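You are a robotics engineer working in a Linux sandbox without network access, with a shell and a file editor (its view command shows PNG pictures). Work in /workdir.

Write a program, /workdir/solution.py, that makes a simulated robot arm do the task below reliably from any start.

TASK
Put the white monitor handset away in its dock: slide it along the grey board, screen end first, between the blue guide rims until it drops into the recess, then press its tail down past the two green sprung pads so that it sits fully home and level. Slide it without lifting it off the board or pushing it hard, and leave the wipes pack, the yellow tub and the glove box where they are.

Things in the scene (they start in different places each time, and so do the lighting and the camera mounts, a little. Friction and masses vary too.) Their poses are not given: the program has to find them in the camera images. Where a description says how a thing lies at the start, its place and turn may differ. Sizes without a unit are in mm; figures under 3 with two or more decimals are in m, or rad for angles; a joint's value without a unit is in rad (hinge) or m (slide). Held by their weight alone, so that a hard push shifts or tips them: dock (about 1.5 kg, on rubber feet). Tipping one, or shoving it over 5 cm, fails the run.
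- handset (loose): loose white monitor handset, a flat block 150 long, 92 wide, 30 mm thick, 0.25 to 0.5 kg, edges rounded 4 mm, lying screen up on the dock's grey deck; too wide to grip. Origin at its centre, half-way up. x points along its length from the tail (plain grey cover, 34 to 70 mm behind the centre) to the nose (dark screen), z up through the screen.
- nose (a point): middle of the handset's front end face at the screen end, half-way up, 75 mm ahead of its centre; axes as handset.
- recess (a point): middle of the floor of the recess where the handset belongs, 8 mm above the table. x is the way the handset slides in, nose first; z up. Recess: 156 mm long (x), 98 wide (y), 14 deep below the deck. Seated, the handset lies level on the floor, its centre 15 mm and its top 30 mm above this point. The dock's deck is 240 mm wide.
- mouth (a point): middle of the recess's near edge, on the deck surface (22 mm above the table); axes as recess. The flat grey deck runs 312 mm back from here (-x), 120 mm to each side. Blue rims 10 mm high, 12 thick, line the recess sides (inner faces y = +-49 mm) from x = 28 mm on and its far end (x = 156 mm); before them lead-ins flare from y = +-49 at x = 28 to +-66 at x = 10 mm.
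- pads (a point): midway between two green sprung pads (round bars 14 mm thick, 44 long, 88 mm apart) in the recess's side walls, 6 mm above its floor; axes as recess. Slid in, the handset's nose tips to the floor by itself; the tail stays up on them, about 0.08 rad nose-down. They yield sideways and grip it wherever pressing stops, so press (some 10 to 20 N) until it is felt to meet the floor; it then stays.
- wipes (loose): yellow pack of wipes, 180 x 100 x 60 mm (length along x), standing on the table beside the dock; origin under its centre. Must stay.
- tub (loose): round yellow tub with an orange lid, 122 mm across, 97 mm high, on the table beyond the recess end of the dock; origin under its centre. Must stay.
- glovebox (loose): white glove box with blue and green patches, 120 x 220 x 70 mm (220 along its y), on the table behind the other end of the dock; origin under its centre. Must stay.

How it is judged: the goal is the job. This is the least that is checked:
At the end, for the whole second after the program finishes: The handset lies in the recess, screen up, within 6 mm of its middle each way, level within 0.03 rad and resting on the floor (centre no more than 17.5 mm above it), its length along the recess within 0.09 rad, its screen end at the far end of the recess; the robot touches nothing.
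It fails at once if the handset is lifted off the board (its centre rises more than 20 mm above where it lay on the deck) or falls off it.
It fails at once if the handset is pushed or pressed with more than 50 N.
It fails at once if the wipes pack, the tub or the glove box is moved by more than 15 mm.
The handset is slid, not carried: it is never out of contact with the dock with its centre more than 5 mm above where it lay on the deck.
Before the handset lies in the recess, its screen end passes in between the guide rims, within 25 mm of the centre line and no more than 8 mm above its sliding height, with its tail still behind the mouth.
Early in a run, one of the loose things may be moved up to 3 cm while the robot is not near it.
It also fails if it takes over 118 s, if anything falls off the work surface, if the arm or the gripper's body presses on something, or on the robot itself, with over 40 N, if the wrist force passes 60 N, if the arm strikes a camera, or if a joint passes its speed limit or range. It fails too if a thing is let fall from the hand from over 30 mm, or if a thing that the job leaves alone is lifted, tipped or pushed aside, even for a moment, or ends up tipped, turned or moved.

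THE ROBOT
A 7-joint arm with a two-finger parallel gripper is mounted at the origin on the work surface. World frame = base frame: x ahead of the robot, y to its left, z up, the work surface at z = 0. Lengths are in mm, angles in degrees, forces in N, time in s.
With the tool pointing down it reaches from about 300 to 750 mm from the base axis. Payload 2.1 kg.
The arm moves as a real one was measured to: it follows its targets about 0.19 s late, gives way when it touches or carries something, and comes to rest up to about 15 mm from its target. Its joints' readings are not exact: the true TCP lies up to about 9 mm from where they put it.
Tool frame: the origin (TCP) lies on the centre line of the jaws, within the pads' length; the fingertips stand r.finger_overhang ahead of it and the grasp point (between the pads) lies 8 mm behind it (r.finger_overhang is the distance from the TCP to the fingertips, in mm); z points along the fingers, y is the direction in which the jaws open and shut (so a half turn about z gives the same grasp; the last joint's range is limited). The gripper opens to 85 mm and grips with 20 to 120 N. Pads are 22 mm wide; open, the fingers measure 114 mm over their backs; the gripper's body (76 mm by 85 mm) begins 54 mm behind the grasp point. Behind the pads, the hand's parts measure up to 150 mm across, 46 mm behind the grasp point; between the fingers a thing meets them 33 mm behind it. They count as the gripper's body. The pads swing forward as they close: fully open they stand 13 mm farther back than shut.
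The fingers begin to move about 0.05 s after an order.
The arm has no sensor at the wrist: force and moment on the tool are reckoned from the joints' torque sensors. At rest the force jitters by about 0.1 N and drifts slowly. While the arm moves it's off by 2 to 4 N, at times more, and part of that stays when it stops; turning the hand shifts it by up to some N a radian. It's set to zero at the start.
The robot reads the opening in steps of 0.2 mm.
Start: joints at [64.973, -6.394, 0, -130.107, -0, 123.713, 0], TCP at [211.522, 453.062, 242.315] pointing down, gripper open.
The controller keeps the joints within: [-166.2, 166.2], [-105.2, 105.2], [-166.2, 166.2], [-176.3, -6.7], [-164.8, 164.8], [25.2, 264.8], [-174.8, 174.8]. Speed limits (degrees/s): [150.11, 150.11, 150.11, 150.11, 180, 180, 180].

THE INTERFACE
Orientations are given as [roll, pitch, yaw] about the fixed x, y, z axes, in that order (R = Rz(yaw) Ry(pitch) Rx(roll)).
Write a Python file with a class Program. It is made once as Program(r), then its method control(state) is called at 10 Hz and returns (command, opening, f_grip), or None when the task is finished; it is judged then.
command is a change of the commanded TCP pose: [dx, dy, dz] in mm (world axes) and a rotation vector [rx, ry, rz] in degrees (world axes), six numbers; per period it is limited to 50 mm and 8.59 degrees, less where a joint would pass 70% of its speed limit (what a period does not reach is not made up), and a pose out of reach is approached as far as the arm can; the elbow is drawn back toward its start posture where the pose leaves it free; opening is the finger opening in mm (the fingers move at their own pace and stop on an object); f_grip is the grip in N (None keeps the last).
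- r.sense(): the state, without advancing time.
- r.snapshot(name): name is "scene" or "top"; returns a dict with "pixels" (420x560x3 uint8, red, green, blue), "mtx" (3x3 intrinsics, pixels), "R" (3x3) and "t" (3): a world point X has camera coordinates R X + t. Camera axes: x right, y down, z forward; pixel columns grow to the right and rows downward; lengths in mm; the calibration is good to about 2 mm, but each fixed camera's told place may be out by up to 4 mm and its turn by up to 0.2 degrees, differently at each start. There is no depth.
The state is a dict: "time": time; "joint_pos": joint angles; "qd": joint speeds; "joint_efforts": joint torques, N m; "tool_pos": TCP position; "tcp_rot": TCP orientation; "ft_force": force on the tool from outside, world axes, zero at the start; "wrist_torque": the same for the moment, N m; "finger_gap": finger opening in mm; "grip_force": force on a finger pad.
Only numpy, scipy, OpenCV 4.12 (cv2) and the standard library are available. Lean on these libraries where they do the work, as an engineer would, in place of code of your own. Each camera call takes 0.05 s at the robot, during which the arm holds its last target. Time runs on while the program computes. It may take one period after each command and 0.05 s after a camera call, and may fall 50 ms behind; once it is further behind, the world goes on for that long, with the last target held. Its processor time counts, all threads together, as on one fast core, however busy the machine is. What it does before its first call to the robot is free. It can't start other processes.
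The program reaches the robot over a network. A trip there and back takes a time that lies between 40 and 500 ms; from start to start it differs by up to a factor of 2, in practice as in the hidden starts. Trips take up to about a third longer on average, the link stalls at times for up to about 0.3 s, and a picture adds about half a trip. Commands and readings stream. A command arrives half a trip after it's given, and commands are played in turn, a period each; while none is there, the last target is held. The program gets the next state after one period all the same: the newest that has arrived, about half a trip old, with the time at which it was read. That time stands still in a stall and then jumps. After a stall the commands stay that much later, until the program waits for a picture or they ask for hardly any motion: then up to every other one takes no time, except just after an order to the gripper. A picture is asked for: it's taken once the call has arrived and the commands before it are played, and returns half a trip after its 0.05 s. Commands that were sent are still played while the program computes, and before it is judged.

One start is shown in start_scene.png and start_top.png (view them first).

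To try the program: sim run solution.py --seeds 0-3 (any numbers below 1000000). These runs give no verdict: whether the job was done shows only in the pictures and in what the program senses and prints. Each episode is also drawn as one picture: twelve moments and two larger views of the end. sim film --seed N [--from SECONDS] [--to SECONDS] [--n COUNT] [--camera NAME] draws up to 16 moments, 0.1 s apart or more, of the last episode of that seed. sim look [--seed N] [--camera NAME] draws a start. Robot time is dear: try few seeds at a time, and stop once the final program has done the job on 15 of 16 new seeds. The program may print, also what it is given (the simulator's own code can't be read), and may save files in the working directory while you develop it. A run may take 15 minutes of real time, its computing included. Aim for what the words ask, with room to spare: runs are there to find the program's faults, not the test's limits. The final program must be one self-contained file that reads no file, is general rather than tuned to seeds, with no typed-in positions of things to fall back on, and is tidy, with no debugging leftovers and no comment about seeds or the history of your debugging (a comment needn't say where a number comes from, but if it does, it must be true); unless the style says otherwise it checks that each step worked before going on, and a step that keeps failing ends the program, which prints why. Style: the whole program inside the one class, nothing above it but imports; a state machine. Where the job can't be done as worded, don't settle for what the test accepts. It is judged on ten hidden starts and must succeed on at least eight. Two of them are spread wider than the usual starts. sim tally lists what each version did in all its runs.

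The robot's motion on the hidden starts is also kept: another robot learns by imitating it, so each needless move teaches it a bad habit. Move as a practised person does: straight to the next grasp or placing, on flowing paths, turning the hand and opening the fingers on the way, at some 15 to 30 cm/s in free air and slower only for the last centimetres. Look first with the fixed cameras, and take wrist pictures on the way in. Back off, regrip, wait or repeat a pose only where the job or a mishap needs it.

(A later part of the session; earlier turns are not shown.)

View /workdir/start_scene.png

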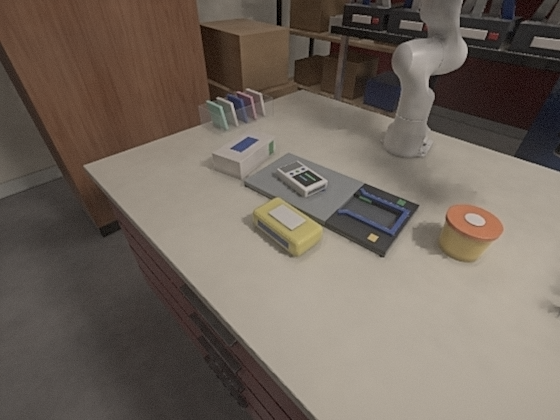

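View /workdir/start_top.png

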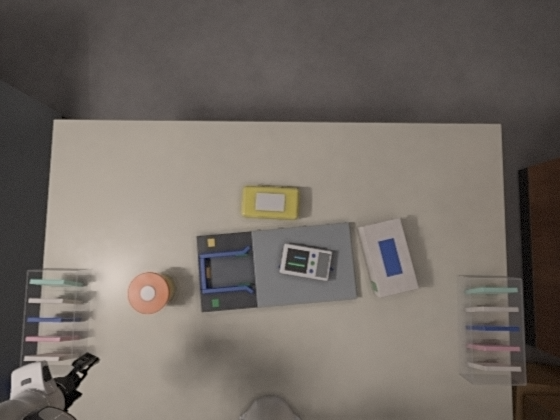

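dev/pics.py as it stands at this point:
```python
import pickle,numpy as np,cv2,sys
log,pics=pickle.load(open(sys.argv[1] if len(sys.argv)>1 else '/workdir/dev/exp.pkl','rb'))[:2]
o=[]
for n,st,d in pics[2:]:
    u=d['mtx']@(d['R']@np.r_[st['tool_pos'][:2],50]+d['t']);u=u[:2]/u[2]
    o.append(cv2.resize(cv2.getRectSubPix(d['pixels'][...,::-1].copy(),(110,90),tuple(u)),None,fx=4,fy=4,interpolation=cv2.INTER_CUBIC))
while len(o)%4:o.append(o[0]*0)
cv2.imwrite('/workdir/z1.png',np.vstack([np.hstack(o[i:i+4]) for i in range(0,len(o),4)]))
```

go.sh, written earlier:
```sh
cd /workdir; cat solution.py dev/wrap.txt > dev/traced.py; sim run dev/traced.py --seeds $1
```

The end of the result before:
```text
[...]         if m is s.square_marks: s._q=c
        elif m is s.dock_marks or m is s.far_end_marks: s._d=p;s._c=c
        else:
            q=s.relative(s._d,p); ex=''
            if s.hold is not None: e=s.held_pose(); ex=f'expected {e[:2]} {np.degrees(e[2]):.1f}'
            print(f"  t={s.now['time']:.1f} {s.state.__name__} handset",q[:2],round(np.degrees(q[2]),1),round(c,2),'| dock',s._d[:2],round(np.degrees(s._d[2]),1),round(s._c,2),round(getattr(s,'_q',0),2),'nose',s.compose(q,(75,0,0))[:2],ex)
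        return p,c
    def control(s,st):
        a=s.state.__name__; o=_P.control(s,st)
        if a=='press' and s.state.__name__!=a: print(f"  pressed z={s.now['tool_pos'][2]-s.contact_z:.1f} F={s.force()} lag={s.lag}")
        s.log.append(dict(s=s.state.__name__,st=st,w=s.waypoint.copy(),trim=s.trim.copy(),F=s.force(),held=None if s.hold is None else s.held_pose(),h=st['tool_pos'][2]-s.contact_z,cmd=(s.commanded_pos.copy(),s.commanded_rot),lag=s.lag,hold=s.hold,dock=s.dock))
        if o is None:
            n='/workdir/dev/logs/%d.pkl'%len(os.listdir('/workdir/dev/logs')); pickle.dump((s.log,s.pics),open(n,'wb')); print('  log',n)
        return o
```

```bash
cd /workdir; sed -n 270,392p solution.py; cat dev/show.py
```

```bash
cd /workdir; sim film --seed 200 --from 8 --to 18 --n 16; sh dev/go.sh 200
```

```text
            self.start_press()
        elif self.between_rims() or self.can_push():
            self.start_enter()
        else:
            self.hop(self.at_handset(self.HOLD_X, 0), 55, ease_out=False)
            self.ramp_force(self.HOLD_FORCE, 0.7)
            self.state = self.touch

    def start_align(self, turn=True):
        """Draw the handset toward the centre line, allowing for it turning less than the hand does."""
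        start = self.held_pose()
        x = np.clip(start[0], *self.STAGE_X)
        y = -start[2] * (self.NOSE + 0.3 * (self.THROAT_X - self.NOSE - x))   # points the nose at the rims as it lies
        goal = (x, 0.3 * y, 0) if turn else (x, y + 0.15 * (y - start[1]), start[2])
        self.slide(np.linspace(start, goal, 20), self.contact_z, 60, self.HOLD_DRAG, self.HOLD_FORCE)
        self.state = self.align

    def start_enter(self):
        if self.waypoint[6] > 0:
            self.unload()
        self.hop(self.at_handset(self.TAIL_X - self.RUN_UP, -self.PUSH_DEPTH), 120)
        self.hold, self.aimed = np.array([-self.TAIL_X, 0, 0]), False
        x = self.nose()[0]
        goal = np.clip(x + 18, self.AIM_X, self.HOME_X + self.NOSE)
        self.push_to(goal, 70, max(goal, self.CLOSE_X - 15) - x, run_up=self.RUN_UP)
        self.state = self.enter

    def start_press(self):
        """Come down on the tail's cover; a press that has to be repeated is a little harder."""
        place = self.COVER_X
        if self.state == self.insert:                # the push has shown where the fingers really are
            place -= self.hold[0] + self.TAIL_X
        self.press_force = self.SECOND_PRESS if self.pressing else self.FIRST_PRESS
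        self.hop(self.at_handset(place, 0), 120, back_off=22)
        self.ramp_force(self.press_force, 1.2, self.SEATED_Z - self.SLIDING_Z)
        self.pressing = []
        self.state = self.press

    def start_check(self, mishap=None):
        if mishap:
            print("Lifting the hand:", mishap)
        if self.state in (self.align, self.enter, self.insert):
            self.handset = self.held_pose()
        self.lift()
        self.state = self.check

    def another_try(self, step, limit=MAX_TRIES):
        self.tries[step] = self.tries.get(step, 0) + 1
        if self.tries[step] > limit:
            self.give_up(step + " keeps failing")
        return self.state != self.done

    def give_up(self, reason):
        print("Stopping:", reason)
        self.path.clear()
        if self.waypoint[2] < self.contact_z + self.HOVER / 2:
            self.lift()
        self.state = self.done

    # ------------------------------------------------------------------ the handset and the hand

    def nose(self):
        return self.compose(self.handset, (self.NOSE, 0, 0))

    def between_rims(self):
        x, y, yaw = self.nose()
        return x - self.HALF_WIDTH * abs(yaw) > self.THROAT_X + 4 and abs(y) < 12

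    def can_push(self):
        """Is there room behind the tail, and can two fingers there steer the nose between the rims?"""
        x, y, yaw = self.nose()
        room = self.THROAT_X - x
        tail = self.compose(self.handset, (-self.NOSE, 0, 0))
        return tail[0] > -246 and abs(tail[1]) < 70 and abs(y) < 0.2 * (room - 25) and abs(yaw + y / room) < 0.27

    def at_handset(self, x, height):
        """TCP at x on the handset's centre line, with the fingertips at a height above its sliding top."""
        x, y, yaw = self.compose(self.dock, self.compose(self.handset, (x, 0, self.flip)))
        return np.array([x, y, self.contact_z + height, yaw])

    def tool_rotation(self):
        return Rotation.from_euler("xyz", self.now["tcp_rot"], degrees=True)

    def tool_in_dock(self):
        yaw = np.radians(self.now["tcp_rot"][2]) - self.flip - self.dock[2]
        return np.r_[self.relative(self.dock, self.now["tool_pos"])[:2], (yaw + np.pi) % (2 * np.pi) - np.pi]

    def held_pose(self):
        """Where the handset is if it has moved with the hand since it was last seen."""
        return self.compose(self.tool_in_dock(), self.hold)

    def force(self):
        return self.now["ft_force"] - self.force_zero

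    def tip_moment(self):
        return self.now["wrist_torque"] - np.cross([0, 0, -self.WRIST_TO_TCP], self.now["ft_force"])

    def zero_force(self):
        self.force_zero, self.moment_zero = self.now["ft_force"].copy(), self.tip_moment()
        self.forces.extend([np.zeros(3)] * self.forces.maxlen)

    def jammed(self, limit):
        return np.linalg.norm(np.mean(self.forces, axis=0)[:2]) > limit

    def bumped(self):
        """Any large force, once the load on the handset has had time to go."""
        return np.linalg.norm(np.mean(self.forces, axis=0)) > self.BUMP and not any(point[6] for point in self.sent)

    def observe(self, view, guess, reach, turn):
        """Update the dock and the handset from a scene picture; true if both are seen."""
        last = self.dock if self.dock_in_scene is None else self.dock_in_scene
        for dock_reach in (4, 20, 44):
            dock, fit = self.refine(view, self.square_marks, self.DECK_Z, last, dock_reach)
            if fit >= self.GOOD_FIT:
                break
        else:
            return False
        dock, _ = self.refine(view, self.far_end_marks, self.DECK_Z, dock)
        if self.scene_error is None:                 # average the two cameras, trusting the top one more
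            self.scene_error = self.relative(dock, self.dock + 0.35 * (dock - self.dock))
        self.dock_in_scene, self.dock = dock, self.compose(dock, self.scene_error)
        z = np.interp(guess[0], [0, 30, self.HOME_X], [self.SLIDING_Z, 45, 40])   # the screen sinks as it tips in
        pose = self.search(view, self.screen_outline, z, self.compose(dock, guess), reach, turn, 5)
import pickle,numpy as np,sys
np.set_printoptions(precision=1,suppress=True,linewidth=220,floatmode='fixed')
log,pics=pickle.load(open(f'/workdir/dev/logs/{sys.argv[1]}.pkl','rb'));k=int(sys.argv[2]) if len(sys.argv)>2 else 2
M0=None
for i,l in enumerate(log):
    st=l['st'];M=st['wrist_torque']-np.cross([0,0,-.2694],st['ft_force'])
    if l['s']in('approach','look'): M0=M;continue
    if i%k: continue
    y=np.radians(st['tcp_rot'][2]);c,s=np.cos(l['dock'][2]),np.sin(l['dock'][2]);F=l['F'];m=M-M0
    h=l['held'];h='' if h is None else np.r_[h[:2],np.degrees(h[2]),l['h']]
    print(f"{l['s']:8s}{st['time']:5.1f} z{st['tool_pos'][2]:5.1f}",h,'tilt',(st['tcp_rot'][:2]-[180,0]+180)%360-180,'F',np.array([c*F[0]+s*F[1],-s*F[0]+c*F[1],F[2]]),'cop %.0f'%(1e3*(m[0]*np.cos(y)+m[1]*np.sin(y))/max(F[2],5)),'trim',l['trim'],'err',np.array([[c,s,0],[-s,c,0],[0,0,1]])@(st['tool_pos']-log[i-l['lag']]['w'][:3]))
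```

```text
picture: /workdir/pics/part_1_200.png
seed 200: ran (33.61 s, 0.51 s of it while the program computed)
  peaks (forces smoothed over 0.04 s; joint_speed as a share of its limit): {'wrist_N': 26.83, 'joint_speed': 0.28}
  printed:
      t=0.3 look handset [-158.3    3.9] -5.0 0.99 | dock [634.5 153.3] 82.8 0.96 0.95 nose [-83.5  -2.7] 
      t=3.8 approach handset [-160.1    1.7] -5.1 0.94 | dock [635.5 157. ] 82.4 0.84 0.58 nose [-85.4  -5. ] 
      t=6.3 enter handset [-99.9  -0.9] -1.6 0.94 | dock [635.4 157. ] 82.4 0.83 0.57 nose [-24.9  -2.9] expected [-99.5  -0.8] -1.1
      t=8.3 enter handset [-34.1   2.2] -1.2 0.9 | dock [635.2 157.3] 82.2 0.83 0.59 nose [40.9  0.7] expected [-34.6   1.6] -1.4
      pressed z=-29.7 F=[-5.2 -6.9 16.3] lag=5
      t=17.1 check handset [80.3  1.9] -1.9 0.75 | dock [637.  179.2] 82.7 0.86 0.74 nose [155.3  -0.6] expected [76.7 -2.9] -0.8
      t=17.1 check handset [79.5  2.7] -0.7 0.74 | dock [637.  179.2] 82.7 0.86 0.74 nose [154.5   1.9] expected [80.3  1.9] -1.9
      pressed z=-14.8 F=[-6.  -2.  25.1] lag=5
      t=21.1 check handset [80.7 -3.4] 0.5 0.75 | dock [636.3 180.3] 82.2 0.86 0.75 nose [155.7  -2.7] expected [123.8   7.4] -2.6
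      t=21.1 check handset [80.3 -2.1] 0.6 0.76 | dock [636.3 180.3] 82.2 0.86 0.75 nose [155.3  -1.3] expected [80.7 -3.4] 0.5
      pressed z=-14.7 F=[-6.1 -2.1 25.5] lag=5
      t=24.8 check handset [79.5 -3.5] 0.9 0.74 | dock [635.7 181.6] 81.8 0.87 0.77 nose [154.5  -2.3] expected [78.6 -7.2] 2.7
      t=24.8 check handset [79.3 -2.2] 1.2 0.75 | dock [635.7 181.6] 81.8 0.87 0.77 nose [154.3  -0.7] expected [79.5 -3.5] 0.9
      pressed z=-14.6 F=[-5.6 -1.8 24.3] lag=5
      t=28.5 check handset [78.7 -3.6] 1.2 0.74 | dock [635.3 182.5] 81.6 0.87 0.77 nose [153.7  -2. ] expected [78.2 -2.9] 1.2
      t=28.5 check handset [78.4 -2.3] 1.4 0.75 | dock [635.3 182.5] 81.6 0.87 0.77 nose [153.4  -0.4] expected [78.7 -3.6] 1.2
      pressed z=-14.7 F=[-6.8 -3.  24.6] lag=5
      t=32.1 check handset [78.5 -3.8] 1.3 0.74 | dock [635.2 182.7] 81.6 0.87 0.78 nose [153.5  -2.1] expected [78.7 -4.2] 1.3
      t=32.1 check handset [78.2 -2.4] 1.4 0.75 | dock [635.2 182.7] 81.6 0.87 0.78 nose [153.2  -0.6] expected [78.5 -3.8] 1.3
    Stopping: putting the handset home keeps failing
      log /workdir/dev/logs/26.pkl
seed 200 drawn, picture: /workdir/pics/film_39_200.png
1 run
```

```bash
cd /workdir; python3 dev/show.py 26 1 | sed -n 1,175p | cut -c1-200; python3 dev/pics.py dev/logs/26.pkl
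```

View /workdir/pics/part_1_200.png

```text
enter     3.5 z109.4 [-181.4    9.6   -5.1   50.4] tilt [0.1 0.0] F [0.0 0.0 0.0] cop 89 trim [0.0 0.0 0.0 0.0 0.0 0.0] err [-4.1  5.7  3.0]
enter     4.0 z 75.7 [-181.3    8.1   -5.1   16.7] tilt [0.2 0.0] F [-0.5 -0.4 -1.1] cop 19 trim [0.0 0.0 0.0 0.0 0.0 0.0] err [ -1.7   2.1 -17.1]
enter     4.1 z 76.2 [-181.5    7.4   -5.1   17.2] tilt [ 0.2 -0.0] F [-0.3  0.0 -1.4] cop 4 trim [0.0 0.0 0.0 0.0 0.0 0.0] err [-1.1  2.2 -8.4]
enter     4.2 z 76.3 [-181.5    7.1   -5.1   17.3] tilt [ 0.1 -0.0] F [-0.6  0.2 -1.4] cop -5 trim [0.0 0.0 0.0 0.0 0.0 0.0] err [-1.0  2.0 -5.1]
enter     4.3 z 76.6 [-180.8    6.4   -5.1   17.6] tilt [ 0.1 -0.1] F [-0.2  0.3 -0.7] cop -30 trim [0.0 0.0 0.0 0.0 0.0 0.0] err [-0.3  1.2 -4.4]
enter     4.4 z 76.4 [-179.7    5.6   -5.1   17.4] tilt [ 0.0 -0.4] F [ 0.6 -0.3 -0.4] cop -5 trim [0.0 0.0 0.0 0.0 0.0 0.0] err [ 1.1  1.1 -4.4]
enter     4.5 z 74.0 [-178.9    5.2   -5.1   15.0] tilt [ 0.0 -0.7] F [ 0.7 -0.4  0.3] cop -12 trim [0.0 0.0 0.0 0.0 0.0 0.0] err [ 2.0  1.5 -1.0]
enter     4.6 z 65.6 [-179.1    4.8   -5.2    6.6] tilt [ 0.0 -0.7] F [ 0.8 -0.6 -1.2] cop 42 trim [0.0 0.0 0.0 0.0 0.0 0.0] err [1.9 1.4 1.8]
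enter     4.7 z 56.1 [-179.6    5.1   -5.2   -2.9] tilt [ 0.1 -0.7] F [ 1.4 -0.6 -1.2] cop 25 trim [0.0 0.0 0.0 0.0 0.0 0.0] err [1.5 1.7 4.0]
enter     4.7 z 47.8 [-179.8    5.7   -5.2  -11.2] tilt [ 0.2 -0.7] F [ 1.6 -0.6 -1.4] cop 10 trim [0.0 0.0 0.0 0.0 0.0 0.0] err [1.3 2.4 3.2]
enter     4.9 z 40.7 [-179.2    6.5   -5.2  -18.3] tilt [ 0.3 -0.7] F [ 1.3 -0.4 -2.0] cop 16 trim [0.0 0.0 0.0 0.0 0.0 0.0] err [ 1.8  3.1 -2.3]
enter     5.0 z 39.3 [-177.6    6.6   -5.0  -19.7] tilt [ 0.3 -0.8] F [-0.2 -0.4 -0.9] cop 12 trim [0.0 0.0 0.0 0.0 0.0 0.0] err [ 3.1  3.0 -3.7]
enter     5.1 z 40.0 [-174.5    5.0   -5.0  -19.0] tilt [ 0.2 -0.6] F [-0.4  0.3 -1.2] cop -12 trim [ 0.2 -0.0  0.3 -0.1 -0.0 -0.0] err [ 4.1  1.6 -3.0]
enter     5.2 z 40.8 [-169.4    3.3   -5.1  -18.2] tilt [ 0.1 -0.4] F [ 0.0 -1.3 -0.7] cop 53 trim [ 0.3 -0.1  0.5 -0.1 -0.0 -0.0] err [ 4.4  0.3 -2.2]
enter     5.2 z 41.2 [-162.9    2.0   -5.0  -17.8] tilt [ 0.0 -0.3] F [-0.3 -0.9 -2.3] cop 114 trim [ 0.3 -0.1  0.7 -0.1 -0.0 -0.0] err [ 4.2 -0.4 -1.8]
enter     5.3 z 41.4 [-156.2    1.5   -4.8  -17.6] tilt [ 0.0 -0.2] F [-1.9 -0.9 -1.6] cop 45 trim [ 0.2 -0.1  0.9 -0.2 -0.0 -0.0] err [ 3.9 -0.6 -1.6]
enter     5.5 z 41.5 [-148.3    1.2   -4.4  -17.5] tilt [ 0.0 -0.1] F [-0.7 -1.1 -1.6] cop 48 trim [ 0.2 -0.1  1.0 -0.2 -0.0 -0.0] err [ 4.8 -0.7 -1.5]
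enter     5.6 z 42.0 [-142.1    0.7   -4.0  -17.0] tilt [-0.1 -0.1] F [-1.9 -0.7 -1.1] cop 20 trim [ 0.2 -0.1  1.1 -0.2  0.0  0.0] err [ 4.1 -0.9 -1.0]
enter     5.7 z 42.8 [-134.6   -0.0   -3.5  -16.2] tilt [-0.2 -0.1] F [-1.0  0.0 -1.9] cop 5 trim [ 0.1 -0.0  1.1 -0.2  0.0  0.0] err [ 4.7 -1.5 -0.2]
enter     5.8 z 43.6 [-128.1   -0.0   -3.1  -15.4] tilt [-0.1 -0.2] F [-0.9 -1.3 -1.5] cop 56 trim [ 0.0 -0.0  1.1 -0.2  0.0  0.0] err [ 4.3 -1.3  0.6]
enter     5.9 z 44.6 [-121.1   -0.1   -2.6  -14.4] tilt [ 0.1 -0.2] F [ 0.5  0.6 -1.3] cop -46 trim [-0.0 -0.1  0.9 -0.2  0.0  0.0] err [ 4.3 -1.2  1.6]
enter     6.0 z 45.3 [-99.9  -0.9  -1.6 -13.7] tilt [ 0.1 -0.2] F [0.0 0.0 0.0] cop -7 trim [-1.6 -3.3  0.7 -0.2  0.0 -0.0] err [ 4.7 -1.3  2.3]
enter     6.4 z 45.4 [-99.7  -0.9  -1.5 -13.6] tilt [ 0.1 -0.1] F [ 0.3 -0.1 -0.2] cop 65 trim [-1.6 -3.3  0.4 -0.3  0.0 -0.0] err [12.5 -2.3  2.4]
enter     6.5 z 45.4 [-99.7  -0.9  -1.5 -13.6] tilt [ 0.1 -0.1] F [ 0.3 -0.1 -0.4] cop 67 trim [-1.7 -3.4  0.2 -0.3 -0.0 -0.0] err [ 7.2 -1.6  2.4]
enter     6.6 z 45.4 [-99.7  -0.9  -1.5 -13.6] tilt [ 0.1 -0.1] F [ 0.2 -0.1 -0.2] cop 68 trim [-1.7 -3.4 -0.1 -0.3 -0.0 -0.0] err [ 4.4 -1.3  2.4]
enter     6.7 z 45.4 [-99.6  -0.9  -1.5 -13.6] tilt [ 0.1 -0.0] F [-0.6 -0.1 -0.4] cop 75 trim [-1.7 -3.4 -0.3 -0.3 -0.0 -0.0] err [ 3.8 -1.2  2.4]
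enter     6.8 z 45.4 [-99.3  -0.8  -1.5 -13.6] tilt [0.1 0.1] F [-0.8  0.4 -0.2] cop 52 trim [-1.7 -3.4 -0.5 -0.3 -0.0 -0.0] err [ 0.4 -0.1  2.4]
enter     6.9 z 45.4 [-97.9  -0.8  -1.5 -13.6] tilt [0.1 0.1] F [-0.1  0.1  0.6] cop 50 trim [-1.7 -3.4 -0.8 -0.3 -0.1 -0.0] err [ 0.1 -0.1  2.4]
enter     7.0 z 45.4 [-93.8  -0.6  -1.5 -13.6] tilt [0.1 0.1] F [-0.6 -0.7  2.5] cop 37 trim [-1.7 -3.5 -1.0 -0.3 -0.1 -0.0] err [ 0.4 -0.2  2.4]
enter     7.1 z 45.3 [-89.2  -0.3  -1.5 -13.7] tilt [0.1 0.1] F [-0.2 -0.7  1.8] cop 59 trim [-1.7 -3.4 -1.2 -0.3 -0.1 -0.0] err [-0.3 -0.3  2.3]
enter     7.2 z 45.3 [-83.8   0.1  -1.5 -13.7] tilt [ 0.1 -0.0] F [0.5 0.0 1.5] cop 27 trim [-1.8 -3.4 -1.5 -0.3 -0.1 -0.0] err [-0.3 -0.3  2.3]
enter     7.3 z 45.3 [-78.0   0.6  -1.5 -13.7] tilt [ 0.1 -0.1] F [-0.3  0.3  2.5] cop -22 trim [-1.8 -3.4 -1.7 -0.3 -0.1 -0.0] err [-0.0 -0.2  2.3]
enter     7.4 z 45.2 [-73.5   1.0  -1.6 -13.8] tilt [ 0.2 -0.1] F [-0.1  0.2  2.6] cop -23 trim [-1.8 -3.4 -1.9 -0.3 -0.1 -0.0] err [-1.0 -0.1  2.2]
enter     7.5 z 45.2 [-68.4   1.5  -1.6 -13.8] tilt [ 0.2 -0.2] F [ 0.3 -0.4  1.9] cop 24 trim [-1.8 -3.4 -2.1 -0.3 -0.1 -0.0] err [-1.4 -0.0  2.2]
enter     7.6 z 45.2 [-62.6   2.0  -1.6 -13.8] tilt [ 0.2 -0.2] F [-0.4 -0.4  1.8] cop 45 trim [-1.8 -3.4 -2.4 -0.3 -0.1 -0.0] err [-1.1  0.1  2.2]
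enter     7.7 z 45.2 [-57.5   2.2  -1.6 -13.8] tilt [ 0.1 -0.2] F [-0.3 -0.0  1.8] cop 27 trim [-1.7 -3.3 -2.6 -0.3 -0.2 -0.0] err [-1.5  0.2  2.2]
enter     7.8 z 45.1 [-51.4   2.3  -1.6 -13.9] tilt [ 0.1 -0.2] F [-0.6 -0.0  1.6] cop 36 trim [-1.7 -3.4 -2.8 -0.4 -0.2 -0.0] err [-0.9  0.3  2.1]
insert    7.9 z 45.0 [-34.1   2.2  -1.2 -14.0] tilt [ 0.0 -0.2] F [0.0 0.0 0.0] cop 28 trim [-1.6 -2.1 -3.0 -0.4 -0.2 -0.0] err [-1.3  0.2  2.0]
insert    8.4 z 43.3 [-34.1   2.4  -1.2 -15.7] tilt [-0.0 -0.1] F [ 0.7 -0.8 -0.5] cop 29 trim [-1.6 -2.1 -3.0 -0.4 -0.2 -0.0] err [5.4 0.1 0.3]
insert    8.5 z 43.0 [-34.1   2.4  -1.2 -16.0] tilt [ 0.0 -0.1] F [ 1.2 -1.0 -0.6] cop 42 trim [-1.5 -2.1 -3.0 -0.4 -0.2 -0.0] err [1.2 0.2 0.0]
insert    8.6 z 42.9 [-34.0   2.5  -1.2 -16.1] tilt [ 0.0 -0.0] F [ 1.0 -0.8 -0.5] cop 37 trim [-1.5 -2.1 -3.0 -0.4 -0.2 -0.0] err [-0.9  0.2 -0.1]
insert    8.7 z 42.9 [-34.0   2.5  -1.2 -16.1] tilt [ 0.0 -0.0] F [ 0.5 -0.9 -0.4] cop 48 trim [-1.5 -2.1 -3.0 -0.4 -0.2 -0.0] err [-1.2  0.2 -0.1]
insert    8.8 z 42.9 [-33.7   2.4  -1.2 -16.1] tilt [0.0 0.0] F [ 0.7 -1.4  0.0] cop 55 trim [-1.5 -2.1 -3.0 -0.4 -0.2 -0.0] err [ 0.2  0.2 -0.1]
insert    8.9 z 42.9 [-31.9   2.3  -1.1 -16.1] tilt [-0.0  0.0] F [-0.0 -0.4 -0.0] cop 13 trim [-1.5 -2.1 -3.0 -0.4 -0.2 -0.0] err [-0.2  0.2 -0.1]
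insert    9.0 z 42.9 [-27.3   2.1  -1.0 -16.1] tilt [-0.1 -0.0] F [-0.5 -0.7 -1.5] cop 57 trim [-1.5 -2.1 -3.0 -0.4 -0.2 -0.0] err [-0.4  0.2 -0.1]
insert    9.1 z 42.8 [-20.8   1.8  -0.8 -16.2] tilt [-0.1 -0.1] F [-0.5 -0.7 -1.2] cop 44 trim [-1.5 -2.1 -3.0 -0.4 -0.1 -0.0] err [-0.6  0.4 -0.2]
insert    9.2 z 42.8 [-13.1   1.5  -0.6 -16.2] tilt [-0.1 -0.1] F [-0.4 -1.0 -0.6] cop 36 trim [-1.5 -2.1 -2.9 -0.4 -0.1 -0.0] err [ 0.1  0.5 -0.2]
insert    9.3 z 42.8 [ -7.3   1.3  -0.4 -16.2] tilt [-0.1 -0.1] F [-0.6 -0.7 -0.8] cop 26 trim [-1.4 -2.1 -2.9 -0.4 -0.1 -0.0] err [-1.0  0.7 -0.2]
insert    9.4 z 43.0 [  1.4   0.9  -0.2 -16.0] tilt [-0.1 -0.1] F [-0.1 -0.9 -0.5] cop 51 trim [-1.4 -2.1 -2.9 -0.4 -0.1 -0.0] err [ 0.7  0.7 -0.0]
insert    9.5 z 43.2 [  8.4   0.7  -0.0 -15.8] tilt [-0.1 -0.1] F [-0.7  0.1 -1.0] cop 24 trim [-1.4 -2.1 -2.9 -0.4 -0.1 -0.0] err [0.8 0.8 0.2]
insert    9.6 z 43.6 [ 14.8   0.5  -0.0 -15.4] tilt [-0.1 -0.1] F [-0.2 -0.1 -0.5] cop 8 trim [-1.3 -2.1 -3.0 -0.4 -0.1 -0.0] err [0.1 0.5 0.6]
insert    9.7 z 43.7 [ 23.0   0.5  -0.0 -15.3] tilt [-0.1 -0.1] F [-0.2  0.4 -1.0] cop -35 trim [-1.3 -2.1 -3.1 -0.5 -0.1 -0.0] err [1.4 0.5 0.7]
insert    9.8 z 43.0 [ 29.3   0.7  -0.0 -16.0] tilt [-0.0 -0.1] F [-0.2 -0.5 -1.3] cop 16 trim [-1.3 -2.2 -3.1 -0.5 -0.1 -0.0] err [ 0.6  0.8 -0.0]
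insert    9.9 z 42.4 [ 34.9   0.8  -0.0 -16.6] tilt [-0.0 -0.1] F [ 0.3 -1.7 -1.8] cop 87 trim [-1.2 -2.2 -3.0 -0.5 -0.1 -0.0] err [-0.7  0.8 -0.6]
insert   10.0 z 42.1 [ 42.8   0.7  -0.0 -16.9] tilt [ 0.0 -0.0] F [ 0.1  0.6 -1.9] cop -31 trim [-1.2 -2.2 -2.9 -0.5 -0.1 -0.0] err [ 0.2  0.7 -0.9]
insert   10.1 z 41.9 [ 49.7   0.8  -0.0 -17.1] tilt [ 0.0 -0.0] F [-0.5 -0.6 -1.5] cop 34 trim [-1.2 -2.2 -2.8 -0.5 -0.1 -0.0] err [ 0.1  0.8 -1.1]
insert   10.2 z 41.9 [ 56.9   1.0   0.0 -17.1] tilt [ 0.0 -0.1] F [ 0.3 -0.9 -1.7] cop 52 trim [-1.1 -2.2 -2.7 -0.5 -0.1 -0.0] err [ 0.3  0.9 -1.1]
insert   10.3 z 42.0 [ 64.0   1.1   0.0 -17.0] tilt [ 0.1 -0.1] F [-0.2 -0.5 -1.1] cop 11 trim [-1.1 -2.2 -2.7 -0.5 -0.1 -0.0] err [ 0.4  1.1 -1.0]
insert   10.4 z 42.2 [ 71.3   1.2   0.0 -16.8] tilt [ 0.1 -0.0] F [ 0.4 -0.3 -2.0] cop 31 trim [-1.1 -2.2 -2.7 -0.5 -0.1 -0.0] err [ 0.8  1.2 -0.8]
insert   10.5 z 42.4 [ 76.3   1.1   0.1 -16.6] tilt [ 0.0 -0.0] F [-0.8  0.0 -1.8] cop -15 trim [-1.1 -2.2 -2.7 -0.5 -0.1 -0.0] err [ 0.5  1.0 -0.6]
insert   10.6 z 42.2 [ 76.5   1.0   0.1 -16.8] tilt [0.1 0.2] F [-0.5  1.4 -0.8] cop -39 trim [-1.1 -2.2 -2.7 -0.5 -0.1 -0.0] err [-2.0  0.9 -0.8]
insert   10.7 z 42.3 [ 76.5   1.0   0.1 -16.7] tilt [0.2 0.2] F [-0.5  1.2 -1.1] cop -37 trim [-1.1 -2.2 -2.7 -0.5 -0.1 -0.0] err [-2.5  0.9 -0.7]
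insert   10.8 z 42.3 [ 76.5   1.0   0.1 -16.7] tilt [0.2 0.2] F [-0.3  1.2 -1.1] cop -36 trim [-1.1 -2.2 -2.7 -0.5 -0.1 -0.0] err [-2.5  0.9 -0.7]
insert   10.9 z 42.3 [ 76.5   1.0   0.1 -16.7] tilt [0.2 0.2] F [-0.3  1.2 -1.2] cop -35 trim [-1.1 -2.2 -2.7 -0.5 -0.1 -0.0] err [-2.5  0.9 -0.7]
insert   11.0 z 42.3 [ 76.5   1.0   0.0 -16.7] tilt [0.2 0.2] F [-0.3  1.2 -1.3] cop -34 trim [-1.1 -2.2 -2.7 -0.5 -0.1 -0.0] err [-2.5  0.9 -0.7]
insert   11.1 z 42.3 [ 76.5   1.0   0.0 -16.7] tilt [0.2 0.2] F [-0.2  1.1 -1.2] cop -32 trim [-1.1 -2.2 -2.7 -0.5 -0.1 -0.0] err [-2.5  0.9 -0.7]
insert   11.2 z 42.3 [ 76.5   1.0   0.0 -16.7] tilt [0.2 0.2] F [-0.6  1.0 -1.2] cop -31 trim [-1.1 -2.2 -2.7 -0.5 -0.1 -0.0] err [-2.5  0.9 -0.7]
insert   11.3 z 42.3 [ 76.6   1.0   0.0 -16.7] tilt [0.2 0.3] F [-1.0  1.2 -1.3] cop -36 trim [-1.1 -2.2 -2.7 -0.5 -0.1 -0.0] err [-3.4  0.9 -0.7]
insert   11.4 z 42.3 [ 76.6   1.0   0.0 -16.7] tilt [0.2 0.3] F [-1.6  1.3 -1.0] cop -41 trim [-1.1 -2.2 -2.7 -0.5 -0.1 -0.0] err [-4.4  0.9 -0.7]
insert   11.5 z 42.3 [ 76.7   1.0   0.0 -16.7] tilt [0.2 0.4] F [-1.7  1.4 -0.7] cop -61 trim [-1.1 -2.2 -2.7 -0.5 -0.1 -0.0] err [-5.3  0.9 -0.7]
insert   11.6 z 42.3 [ 76.7   1.0   0.0 -16.7] tilt [0.2 0.4] F [-2.2  1.6 -0.8] cop -59 trim [-1.1 -2.2 -2.7 -0.5 -0.1 -0.0] err [-6.3  0.9 -0.7]
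insert   11.7 z 42.3 [ 76.7   0.9   0.0 -16.7] tilt [0.3 0.5] F [-2.5  1.5 -0.9] cop -56 trim [-1.1 -2.2 -2.7 -0.5 -0.1 -0.0] err [-7.3  0.9 -0.7]
insert   11.8 z 42.3 [ 76.8   0.9   0.0 -16.7] tilt [0.3 0.5] F [-3.1  1.4 -0.9] cop -47 trim [-1.1 -2.2 -2.7 -0.5 -0.1 -0.0] err [-8.2  0.9 -0.7]
insert   11.9 z 42.4 [ 76.8   0.9   0.0 -16.6] tilt [0.3 0.6] F [-3.3  1.4 -0.6] cop -49 trim [-1.1 -2.2 -2.7 -0.5 -0.1 -0.0] err [-9.2  0.9 -0.6]
insert   12.0 z 42.4 [ 76.9   0.9   0.0 -16.6] tilt [0.3 0.6] F [-3.9  1.3 -0.7] cop -47 trim [-1.1 -2.2 -2.7 -0.5 -0.1 -0.0] err [-10.1   0.9  -0.6]
press    12.1 z 42.4 [ 76.9   0.9   0.0 -16.6] tilt [0.4 0.7] F [-4.4  1.4 -0.6] cop -52 trim [-1.1 -2.2 -2.7 -0.5 -0.1 -0.0] err [-11.1   0.9  -0.6]
press    12.2 z 42.4 [ 77.0   0.9   0.0 -16.6] tilt [0.4 0.8] F [-5.0  1.4 -0.5] cop -49 trim [-1.1 -2.2 -2.7 -0.5 -0.1 -0.0] err [-12.0   0.9  -0.6]
press    12.3 z 42.4 [ 77.0   0.9   0.0 -16.6] tilt [0.4 0.8] F [-5.6  1.8 -0.6] cop -67 trim [-1.1 -2.2 -2.7 -0.5 -0.1 -0.0] err [-13.0   0.9  -0.6]
press    12.4 z 42.4 [ 77.0   0.9   0.0 -16.6] tilt [0.4 0.9] F [-6.2  1.8 -0.4] cop -74 trim [-1.1 -2.2 -2.7 -0.5 -0.1 -0.0] err [-14.0   0.9  -0.6]
press    12.5 z 42.4 [ 77.0   0.9   0.0 -16.6] tilt [0.4 0.9] F [-5.7  1.7 -0.7] cop -66 trim [-1.1 -2.2 -2.7 -0.5 -0.1 -0.0] err [-15.0   0.9  -0.6]
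press    12.6 z 42.5 [ 77.0   0.8   0.0 -16.5] tilt [0.4 0.9] F [-4.9  1.7 -1.3] cop -56 trim [-1.1 -2.2 -2.7 -0.5 -0.1 -0.0] err [-14.7   0.8  -1.2]
press    12.7 z 44.7 [ 77.0   0.4   0.0 -14.3] tilt [0.4 0.9] F [-3.1  2.2 -3.6] cop -48 trim [-1.1 -2.2 -2.7 -0.5 -0.1 -0.0] err [-12.6   0.4  -4.6]
press    12.8 z 51.6 [77.2 -0.2  0.0 -7.4] tilt [0.3 0.8] F [-1.1  0.4 -3.6] cop 27 trim [-1.1 -2.2 -2.7 -0.5 -0.1 -0.0] err [-9.5 -0.2 -8.6]
press    12.9 z 62.0 [78.9 -0.9  0.1  3.0] tilt [0.0 0.7] F [-1.9 -0.3 -3.0] cop 52 trim [-1.1 -2.2 -2.7 -0.5 -0.1 -0.0] err [ -7.6  -1.2 -10.2]
press    13.0 z 73.6 [82.1 -0.9  0.0 14.6] tilt [0.1 0.8] F [-6.2  0.6 -1.0] cop 8 trim [-1.1 -2.2 -2.7 -0.5 -0.1 -0.0] err [-10.2  -1.3  -8.7]
press    13.1 z 80.1 [87.4 -1.8 -0.2 21.1] tilt [0.0 0.8] F [-6.4  0.6  0.1] cop 21 trim [-1.1 -2.2 -2.7 -0.5 -0.1 -0.0] err [-16.4  -2.2  -3.1]
press    13.2 z 78.3 [92.9 -0.8 -0.3 19.3] tilt [0.0 0.9] F [-5.6 -1.8 -0.6] cop 74 trim [-1.1 -2.2 -2.7 -0.5 -0.1 -0.0] err [-19.8  -1.1   2.9]
press    13.3 z 71.6 [97.5  0.7 -0.4 12.6] tilt [0.2 1.0] F [-4.6 -1.0 -1.1] cop 24 trim [-1.1 -2.2 -2.7 -0.5 -0.1 -0.0] err [-19.0   0.4   6.4]
press    13.4 z 61.4 [100.9   2.0  -0.3   2.4] tilt [0.3 1.1] F [-3.8 -1.4 -1.5] cop 10 trim [-1.1 -2.2 -2.7 -0.5 -0.1 -0.0] err [-16.1   1.5   1.8]
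press    13.5 z 54.0 [101.7   2.5  -0.3  -5.0] tilt [0.4 1.1] F [-4.7 -1.1 -1.2] cop -28 trim [-1.1 -2.2 -2.7 -0.5 -0.1 -0.0] err [-15.2   2.1  -5.0]
press    13.6 z 49.2 [101.5   2.6  -0.3  -9.8] tilt [0.5 1.2] F [-4.7 -2.9  0.5] cop 21 trim [-1.1 -2.2 -2.7 -0.5 -0.1 -0.0] err [-15.5   2.2  -8.7]
press    13.7 z 47.5 [101.3   1.8  -0.3 -11.5] tilt [0.4 1.2] F [-4.9 -0.7  1.2] cop 47 trim [-1.1 -2.2 -2.7 -0.5 -0.1 -0.0] err [-15.6   1.3  -9.2]
press    13.8 z 46.7 [101.2   2.1  -0.3 -12.3] tilt [0.4 1.2] F [-4.2 -1.3  2.4] cop 12 trim [-1.1 -2.2 -2.7 -0.5 -0.1 -0.0] err [-15.7   1.6  -8.8]
press    13.9 z 45.1 [101.1   2.4  -0.3 -13.9] tilt [0.5 1.3] F [-5.1 -1.3  3.1] cop -12 trim [-1.1 -2.2 -2.7 -0.5 -0.1 -0.0] err [-15.8   1.9  -9.2]
press    14.0 z 42.2 [100.8   2.6  -0.3 -16.8] tilt [0.5 1.3] F [-5.7 -2.2  1.8] cop 46 trim [-1.1 -2.2 -2.7 -0.5 -0.1 -0.0] err [-16.1   2.2 -11.0]
press    14.1 z 37.7 [100.6   3.2  -0.3 -21.3] tilt [0.6 1.3] F [-4.2 -3.4 -0.7] cop -0 trim [-1.1 -2.2 -2.7 -0.5 -0.1 -0.0] err [-16.3   2.7 -14.3]
press    14.2 z 33.1 [100.5   4.0  -0.3 -25.9] tilt [0.8 1.4] F [-4.2  0.0  4.0] cop 27 trim [-1.1 -2.2 -2.7 -0.5 -0.1 -0.0] err [-16.5   3.5 -17.7]
press    14.3 z 30.4 [100.4   4.9  -0.2 -28.6] tilt [1.0 1.5] F [-4.3 -0.3  3.8] cop 58 trim [-1.1 -2.2 -2.7 -0.5 -0.1 -0.0] err [-16.5   4.3 -19.3]
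press    14.4 z 29.6 [100.5   4.9  -0.2 -29.4] tilt [1.0 1.5] F [-6.9  3.2 10.2] cop 6 trim [-1.1 -2.2 -2.7 -0.5 -0.1 -0.0] err [-16.4   4.3 -18.9]
press    14.5 z 29.6 [100.5   4.9  -0.2 -29.4] tilt [1.0 1.5] F [-6.9  3.6 10.4] cop 4 trim [-1.1 -2.2 -2.7 -0.5 -0.1 -0.0] err [-16.4   4.3 -17.8]
press    14.6 z 29.5 [100.5   5.0  -0.2 -29.5] tilt [1.0 1.5] F [-7.1  3.8 12.5] cop 6 trim [-1.1 -2.2 -2.7 -0.5 -0.1 -0.0] err [-16.4   4.4 -16.7]
press    14.7 z 29.5 [100.5   5.0  -0.2 -29.5] tilt [1.0 1.5] F [-7.1  3.8 12.4] cop 7 trim [-1.1 -2.2 -2.7 -0.5 -0.1 -0.0] err [-16.4   4.4 -15.5]
press    14.8 z 29.5 [100.5   5.0  -0.2 -29.5] tilt [1.0 1.5] F [-7.1  3.8 12.5] cop 7 trim [-1.1 -2.2 -2.7 -0.5 -0.1 -0.0] err [-16.4   4.4 -15.5]
press    14.9 z 29.5 [100.5   5.0  -0.2 -29.5] tilt [1.0 1.5] F [-7.2  3.7 12.5] cop 7 trim [-1.1 -2.2 -2.7 -0.5 -0.1 -0.0] err [-16.4   4.4 -15.5]
press    15.0 z 29.5 [100.5   5.0  -0.2 -29.5] tilt [1.0 1.5] F [-7.3  3.8 13.0] cop 7 trim [-1.1 -2.2 -2.7 -0.5 -0.1 -0.0] err [-16.4   4.4 -15.5]
press    15.1 z 29.4 [100.5   5.0  -0.2 -29.6] tilt [1.0 1.5] F [-7.3  3.9 13.4] cop 8 trim [-1.1 -2.2 -2.7 -0.5 -0.1 -0.0] err [-16.4   4.4 -15.6]
press    15.1 z 29.4 [100.5   5.0  -0.2 -29.6] tilt [1.0 1.5] F [-7.3  3.9 13.4] cop 8 trim [-1.1 -2.2 -2.7 -0.5 -0.1 -0.0] err [-16.4   4.4 -15.6]
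press    15.3 z 29.4 [100.5   5.0  -0.2 -29.6] tilt [1.0 1.5] F [-7.4  4.0 14.9] cop 7 trim [-1.1 -2.2 -2.7 -0.5 -0.1 -0.0] err [-16.4   4.4 -15.6]
press    15.4 z 29.4 [100.5   5.0  -0.2 -29.6] tilt [1.0 1.5] F [-7.4  4.0 14.9] cop 8 trim [-1.1 -2.2 -2.7 -0.5 -0.1 -0.0] err [-16.4   4.4 -15.6]
press    15.5 z 29.4 [100.5   5.0  -0.2 -29.6] tilt [1.0 1.5] F [-7.4  4.1 15.5] cop 8 trim [-1.1 -2.2 -2.7 -0.5 -0.1 -0.0] err [-16.5   4.4 -15.6]
check    15.6 z 29.3 [100.5   5.0  -0.2 -29.7] tilt [1.0 1.5] F [-7.5  4.3 16.3] cop 7 trim [0.0 0.0 0.0 0.0 0.0 0.0] err [-16.5   4.4 -15.7]
check    15.7 z 29.3 [100.5   5.0  -0.2 -29.7] tilt [1.0 1.5] F [-7.5  4.3 17.0] cop 7 trim [0.0 0.0 0.0 0.0 0.0 0.0] err [-16.5   4.4 -15.7]
check    15.8 z 29.3 [100.5   5.0  -0.2 -29.7] tilt [1.0 1.5] F [-7.5  4.4 17.5] cop 7 trim [0.0 0.0 0.0 0.0 0.0 0.0] err [-16.5   4.5 -15.7]
check    15.9 z 29.3 [100.4   5.1  -0.2 -29.7] tilt [1.0 1.5] F [-7.6  4.5 18.1] cop 8 trim [0.0 0.0 0.0 0.0 0.0 0.0] err [-16.5   4.5 -15.7]
check    16.0 z 29.2 [100.4   5.1  -0.2 -29.8] tilt [1.0 1.5] F [-7.3  4.5 18.5] cop 5 trim [0.0 0.0 0.0 0.0 0.0 0.0] err [-16.5   4.5 -15.8]
check    16.1 z 29.4 [100.3   4.9  -0.2 -29.6] tilt [1.0 1.5] F [-5.1  4.4 14.0] cop 5 trim [0.0 0.0 0.0 0.0 0.0 0.0] err [-11.1   2.9 -10.4]
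check    16.2 z 29.6 [100.2   4.8  -0.2 -29.4] tilt [0.9 1.5] F [-2.7  4.4  9.8] cop 17 trim [0.0 0.0 0.0 0.0 0.0 0.0] err [-5.8  1.2 -5.0]
check    16.3 z 29.6 [100.0   4.9  -0.1 -29.4] tilt [0.6 1.3] F [0.9 3.6 3.6] cop -17 trim [0.0 0.0 0.0 0.0 0.0 0.0] err [-0.4 -0.2  0.3]
check    16.4 z 29.6 [100.0   5.1  -0.1 -29.4] tilt [0.3 1.1] F [1.1 0.6 0.3] cop 24 trim [0.0 0.0 0.0 0.0 0.0 0.0] err [-0.5 -0.1 -1.0]
check    16.5 z 30.8 [ 99.1   4.0  -0.1 -28.2] tilt [0.2 1.0] F [ 1.8 -0.5 -2.1] cop 39 trim [0.0 0.0 0.0 0.0 0.0 0.0] err [-1.4 -1.1 -8.7]
press    16.6 z 38.1 [ 80.3   1.9  -1.9 -20.9] tilt [-0.3  0.8] F [0.0 0.0 0.0] cop 30 trim [0.0 0.0 0.0 0.0 0.0 0.0] err [ -1.7  -4.2 -18.2]
press    17.3 z116.7 [79.7  3.6 -1.9 57.7] tilt [-0.8  0.6] F [ 0.1 -0.2 -0.9] cop 35 trim [0.0 0.0 0.0 0.0 0.0 0.0] err [-2.5 -4.5 42.4]
press    17.4 z114.9 [78.9  5.3 -1.9 55.9] tilt [-0.6  0.6] F [ 0.3  0.2 -0.9] cop 14 trim [0.0 0.0 0.0 0.0 0.0 0.0] err [-3.2 -2.8 22.7]
press    17.5 z114.2 [78.7  6.0 -1.9 55.2] tilt [-0.5  0.7] F [ 0.4 -0.1 -0.4] cop 13 trim [0.0 0.0 0.0 0.0 0.0 0.0] err [-3.5 -2.1  9.2]
press    17.6 z114.2 [78.8  6.1 -1.9 55.2] tilt [-0.5  0.7] F [ 0.3 -0.3 -0.4] cop 26 trim [0.0 0.0 0.0 0.0 0.0 0.0] err [-3.3 -2.0  5.2]
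press    17.7 z114.1 [80.7  7.1 -1.7 55.1] tilt [-0.5  0.6] F [-1.1 -0.9  0.4] cop 40 trim [0.0 0.0 0.0 0.0 0.0 0.0] err [-2.2 -1.2  5.1]
press    17.8 z113.8 [85.1  7.8 -1.8 54.8] tilt [-0.4  0.5] F [-1.2  0.2 -1.4] cop 36 trim [0.0 0.0 0.0 0.0 0.0 0.0] err [-3.8 -0.4  4.8]
press    17.9 z113.0 [95.7  7.5 -2.2 54.0] tilt [-0.3  0.4] F [-1.1 -0.7 -0.3] cop 53 trim [0.0 0.0 0.0 0.0 0.0 0.0] err [-4.4 -0.1  4.3]
press    18.0 z110.7 [107.3   7.3  -2.4  51.7] tilt [-0.4  0.3] F [-1.3 -0.7 -0.6] cop 71 trim [0.0 0.0 0.0 0.0 0.0 0.0] err [-4.7  0.1  3.6]
press    18.1 z103.3 [118.1   9.3  -2.6  44.3] tilt [-0.1  0.4] F [-0.9  0.7  0.2] cop -25 trim [0.0 0.0 0.0 0.0 0.0 0.0] err [-2.7  2.4  3.8]
press    18.2 z 92.1 [123.3  10.4  -2.7  33.1] tilt [-0.0  0.5] F [0.4 0.1 0.8] cop -20 trim [0.0 0.0 0.0 0.0 0.0 0.0] err [-0.0  3.7  4.4]
press    18.3 z 79.0 [124.7   9.8  -2.8  20.0] tilt [-0.2  0.4] F [-1.2  0.3 -0.5] cop -3 trim [0.0 0.0 0.0 0.0 0.0 0.0] err [0.9 3.1 3.2]
press    18.4 z 65.8 [124.9   9.4  -2.8   6.8] tilt [-0.2  0.3] F [ 0.1 -0.5 -1.9] cop 64 trim [0.0 0.0 0.0 0.0 0.0 0.0] err [1.0 2.8 0.9]
press    18.5 z 58.4 [124.9   9.5  -2.8  -0.6] tilt [-0.2  0.3] F [-1.2 -0.0 -0.8] cop 3 trim [0.0 0.0 0.0 0.0 0.0 0.0] err [ 1.0  2.9 -1.2]
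press    18.6 z 54.7 [124.9   9.7  -2.8  -4.3] tilt [-0.1  0.4] F [-0.9  0.6 -0.1] cop -38 trim [0.0 0.0 0.0 0.0 0.0 0.0] err [ 0.9  3.2 -4.3]
press    18.7 z 52.8 [124.7  10.0  -2.8  -6.2] tilt [-0.1  0.4] F [-0.7 -0.1  0.0] cop 6 trim [0.0 0.0 0.0 0.0 0.0 0.0] err [ 0.8  3.4 -5.1]
press    18.8 z 52.0 [124.8   9.8  -2.9  -7.0] tilt [-0.1  0.4] F [-1.6  2.6  6.2] cop -40 trim [0.0 0.0 0.0 0.0 0.0 0.0] err [ 0.8  3.3 -4.6]
press    18.9 z 52.0 [124.7   9.9  -2.9  -7.0] tilt [-0.1  0.4] F [-1.3  1.7  6.8] cop -20 trim [0.0 0.0 0.0 0.0 0.0 0.0] err [ 0.8  3.4 -3.5]
press    19.0 z 51.6 [124.7   9.9  -2.9  -7.4] tilt [-0.1  0.4] F [-2.3  1.3  9.0] cop -19 trim [0.0 0.0 0.0 0.0 0.0 0.0] err [ 0.8  3.4 -2.8]
press    19.1 z 50.3 [124.7   9.4  -2.9  -8.7] tilt [-0.2  0.3] F [-2.0  1.3  9.5] cop -31 trim [0.0 0.0 0.0 0.0 0.0 0.0] err [ 0.7  3.0 -2.9]
press    19.2 z 46.1 [124.5   9.8  -2.9 -12.9] tilt [-0.1  0.4] F [ 1.7 -1.4  2.8] cop -17 trim [0.0 0.0 0.0 0.0 0.0 0.0] err [ 0.5  3.4 -5.9]
press    19.3 z 44.6 [124.6   9.0  -3.0 -14.4] tilt [-0.2  0.3] F [-2.2  4.6 15.9] cop -34 trim [0.0 0.0 0.0 0.0 0.0 0.0] err [ 0.6  2.7 -6.2]
press    19.4 z 44.5 [124.5   9.1  -3.0 -14.5] tilt [-0.2  0.3] F [-2.3  4.5 17.4] cop -31 trim [0.0 0.0 0.0 0.0 0.0 0.0] err [ 0.6  2.7 -5.2]
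press    19.5 z 44.4 [124.5   9.1  -3.0 -14.6] tilt [-0.2  0.3] F [-2.4  4.8 20.3] cop -29 trim [0.0 0.0 0.0 0.0 0.0 0.0] err [ 0.6  2.8 -4.1]
press    19.6 z 44.3 [124.5   9.2  -3.0 -14.7] tilt [-0.2  0.3] F [-2.6  5.2 22.6] cop -30 trim [0.0 0.0 0.0 0.0 0.0 0.0] err [ 0.5  2.8 -3.1]
check    19.7 z 44.2 [124.5   9.2  -3.0 -14.8] tilt [-0.2  0.3] F [-2.7  5.7 25.1] cop -30 trim [0.0 0.0 0.0 0.0 0.0 0.0] err [ 0.5  2.9 -2.0]
check    19.8 z 44.2 [124.5   9.2  -3.0 -14.8] tilt [-0.2  0.3] F [-2.6  5.6 25.2] cop -29 trim [0.0 0.0 0.0 0.0 0.0 0.0] err [ 0.5  2.9 -0.8]
check    19.9 z 44.2 [124.5   9.2  -3.0 -14.8] tilt [-0.2  0.3] F [-2.7  5.6 25.2] cop -29 trim [0.0 0.0 0.0 0.0 0.0 0.0] err [ 0.5  2.9 -0.8]
check    20.0 z 44.2 [124.5   9.2  -3.0 -14.8] tilt [-0.2  0.3] F [-2.7  5.7 25.2] cop -29 trim [0.0 0.0 0.0 0.0 0.0 0.0] err [ 0.5  2.9 -0.8]
check    20.1 z 44.5 [124.6   9.0  -3.0 -14.5] tilt [-0.3  0.3] F [-2.6  5.2 17.8] cop -29 trim [0.0 0.0 0.0 0.0 0.0 0.0] err [ 0.6  2.7 -0.5]
check    20.2 z 44.9 [124.6   8.9  -3.0 -14.1] tilt [-0.3  0.3] F [-1.5  2.7  8.2] cop -29 trim [0.0 0.0 0.0 0.0 0.0 0.0] err [0.5 1.6 0.2]
check    20.3 z 45.3 [124.7   8.8  -3.0 -13.7] tilt [-0.3  0.3] F [-0.8  0.7 -0.3] cop -4 trim [0.0 0.0 0.0 0.0 0.0 0.0] err [0.4 0.5 0.9]
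check    20.4 z 45.3 [124.7   8.8  -3.0 -13.7] tilt [-0.3  0.3] F [-0.6  0.3 -0.5] cop 10 trim [0.0 0.0 0.0 0.0 0.0 0.0] err [ 0.2 -0.4  1.2]
check    20.5 z 46.7 [124.9   8.2  -3.0 -12.3] tilt [-0.4  0.2] F [-0.2 -0.1 -1.5] cop 37 trim [0.0 0.0 0.0 0.0 0.0 0.0] err [ 0.5 -1.0  1.3]
check    20.6 z 52.8 [125.3   7.4  -3.0  -6.2] tilt [-0.6  0.1] F [-0.2 -0.9 -2.7] cop 89 trim [0.0 0.0 0.0 0.0 0.0 0.0] err [ 0.8 -1.8 -1.6]
press    20.7 z 65.7 [80.7 -3.4  0.5  6.7] tilt [-0.5  0.2] F [0.0 0.0 0.0] cop 34 trim [0.0 0.0 0.0 0.0 0.0 0.0] err [ 0.7 -1.7 -5.5]
press    21.2 z116.2 [80.2 -2.4  0.5 57.2] tilt [-0.7  0.1] F [ 0.4 -1.1 -0.7] cop 66 trim [0.0 0.0 0.0 0.0 0.0 0.0] err [-0.1 -0.9 26.9]
press    21.3 z115.7 [80.0 -2.0  0.5 56.7] tilt [-0.7  0.2] F [ 0.4 -0.4 -0.7] cop 26 trim [0.0 0.0 0.0 0.0 0.0 0.0] err [-0.3 -0.5 12.1]
press    21.4 z115.5 [79.9 -1.8  0.5 56.5] tilt [-0.7  0.2] F [ 0.4 -0.2 -0.6] cop 14 trim [0.0 0.0 0.0 0.0 0.0 0.0] err [-0.4 -0.3  6.6]
press    21.5 z115.4 [79.9 -1.8  0.5 56.4] tilt [-0.7  0.2] F [ 0.6 -0.4 -0.1] cop 16 trim [0.0 0.0 0.0 0.0 0.0 0.0] err [-0.4 -0.2  6.4]
press    21.6 z114.5 [80.0 -1.7  1.0 55.5] tilt [-0.5  0.3] F [ 0.2  0.3 -0.2] cop 1 trim [0.0 0.0 0.0 0.0 0.0 0.0] err [-0.4  0.2  5.5]
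press    21.7 z110.3 [80.7 -3.9  1.7 51.3] tilt [-0.5  0.3] F [ 0.9 -0.4  1.1] cop -5 trim [0.0 0.0 0.0 0.0 0.0 0.0] err [-0.3  2.7  2.4]
press    21.8 z102.6 [80.2 -4.6  2.0 43.6] tilt [-0.1  0.5] F [ 0.1 -1.6  0.3] cop 75 trim [0.0 0.0 0.0 0.0 0.0 0.0] err [-1.2  4.7  5.2]
press    21.9 z 87.1 [79.7 -6.0  2.3 28.1] tilt [-0.1  0.4] F [-0.2 -0.1 -0.4] cop 5 trim [0.0 0.0 0.0 0.0 0.0 0.0] err [-1.7  3.6  1.7]
press    22.0 z 74.1 [79.9 -6.7  2.3 15.1] tilt [-0.2  0.4] F [ 0.5  0.2 -1.0] cop -3 trim [0.0 0.0 0.0 0.0 0.0 0.0] err [-1.6  2.9  0.8]
press    22.1 z 62.5 [79.9 -6.6  2.3  3.5] tilt [-0.2  0.4] F [ 0.3 -0.4 -0.7] cop 2 trim [0.0 0.0 0.0 0.0 0.0 0.0] err [-1.5  3.0 -0.8]
press    22.2 z 55.9 [79.8 -6.3  2.3 -3.1] tilt [-0.1  0.4] F [ 0.8 -0.0 -0.4] cop -21 trim [0.0 0.0 0.0 0.0 0.0 0.0] err [-1.6  3.3 -3.3]
press    22.3 z 54.1 [79.8 -6.2  2.3 -4.9] tilt [-0.1  0.4] F [ 0.3 -0.5 -0.8] cop 35 trim [0.0 0.0 0.0 0.0 0.0 0.0] err [-1.7  3.4 -4.9]
press    22.4 z 52.9 [79.7 -6.0  2.3 -6.1] tilt [-0.1  0.4] F [ 0.4 -0.4  0.4] cop 1 trim [0.0 0.0 0.0 0.0 0.0 0.0] err [-1.8  3.6 -4.9]
press    22.5 z 50.1 [79.4 -5.5  2.3 -8.9] tilt [0.0 0.5] F [ 1.2 -0.2 -0.4] cop 16 trim [0.0 0.0 0.0 0.0 0.0 0.0] err [-2.0  4.1 -6.5]
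press    22.6 z 45.9 [ 79.1  -4.8   2.3 -13.1] tilt [0.2 0.5] F [ 1.4 -0.1 -0.1] cop -2 trim [0.0 0.0 0.0 0.0 0.0 0.0] err [-2.3  4.8 -9.6]
press    22.7 z 45.1 [ 79.2  -5.2   2.3 -13.9] tilt [0.1 0.5] F [-1.2  2.0  7.4] cop -21 trim [0.0 0.0 0.0 0.0 0.0 0.0] err [-2.3  4.4 -9.2]
press    22.8 z 45.0 [ 79.1  -5.2   2.3 -14.0] tilt [0.1 0.5] F [-1.3  2.5  9.4] cop -22 trim [0.0 0.0 0.0 0.0 0.0 0.0] err [-2.3  4.4 -8.1]
press    22.9 z 44.9 [ 79.1  -5.1   2.3 -14.1] tilt [0.1 0.5] F [-1.4  2.9 11.7] cop -21 trim [0.0 0.0 0.0 0.0 0.0 0.0] err [-2.3  4.5 -7.1]
press    23.0 z 44.8 [ 79.1  -5.1   2.3 -14.2] tilt [0.1 0.5] F [-1.6  3.3 14.7] cop -21 trim [0.0 0.0 0.0 0.0 0.0 0.0] err [-2.4  4.5 -6.0]
```

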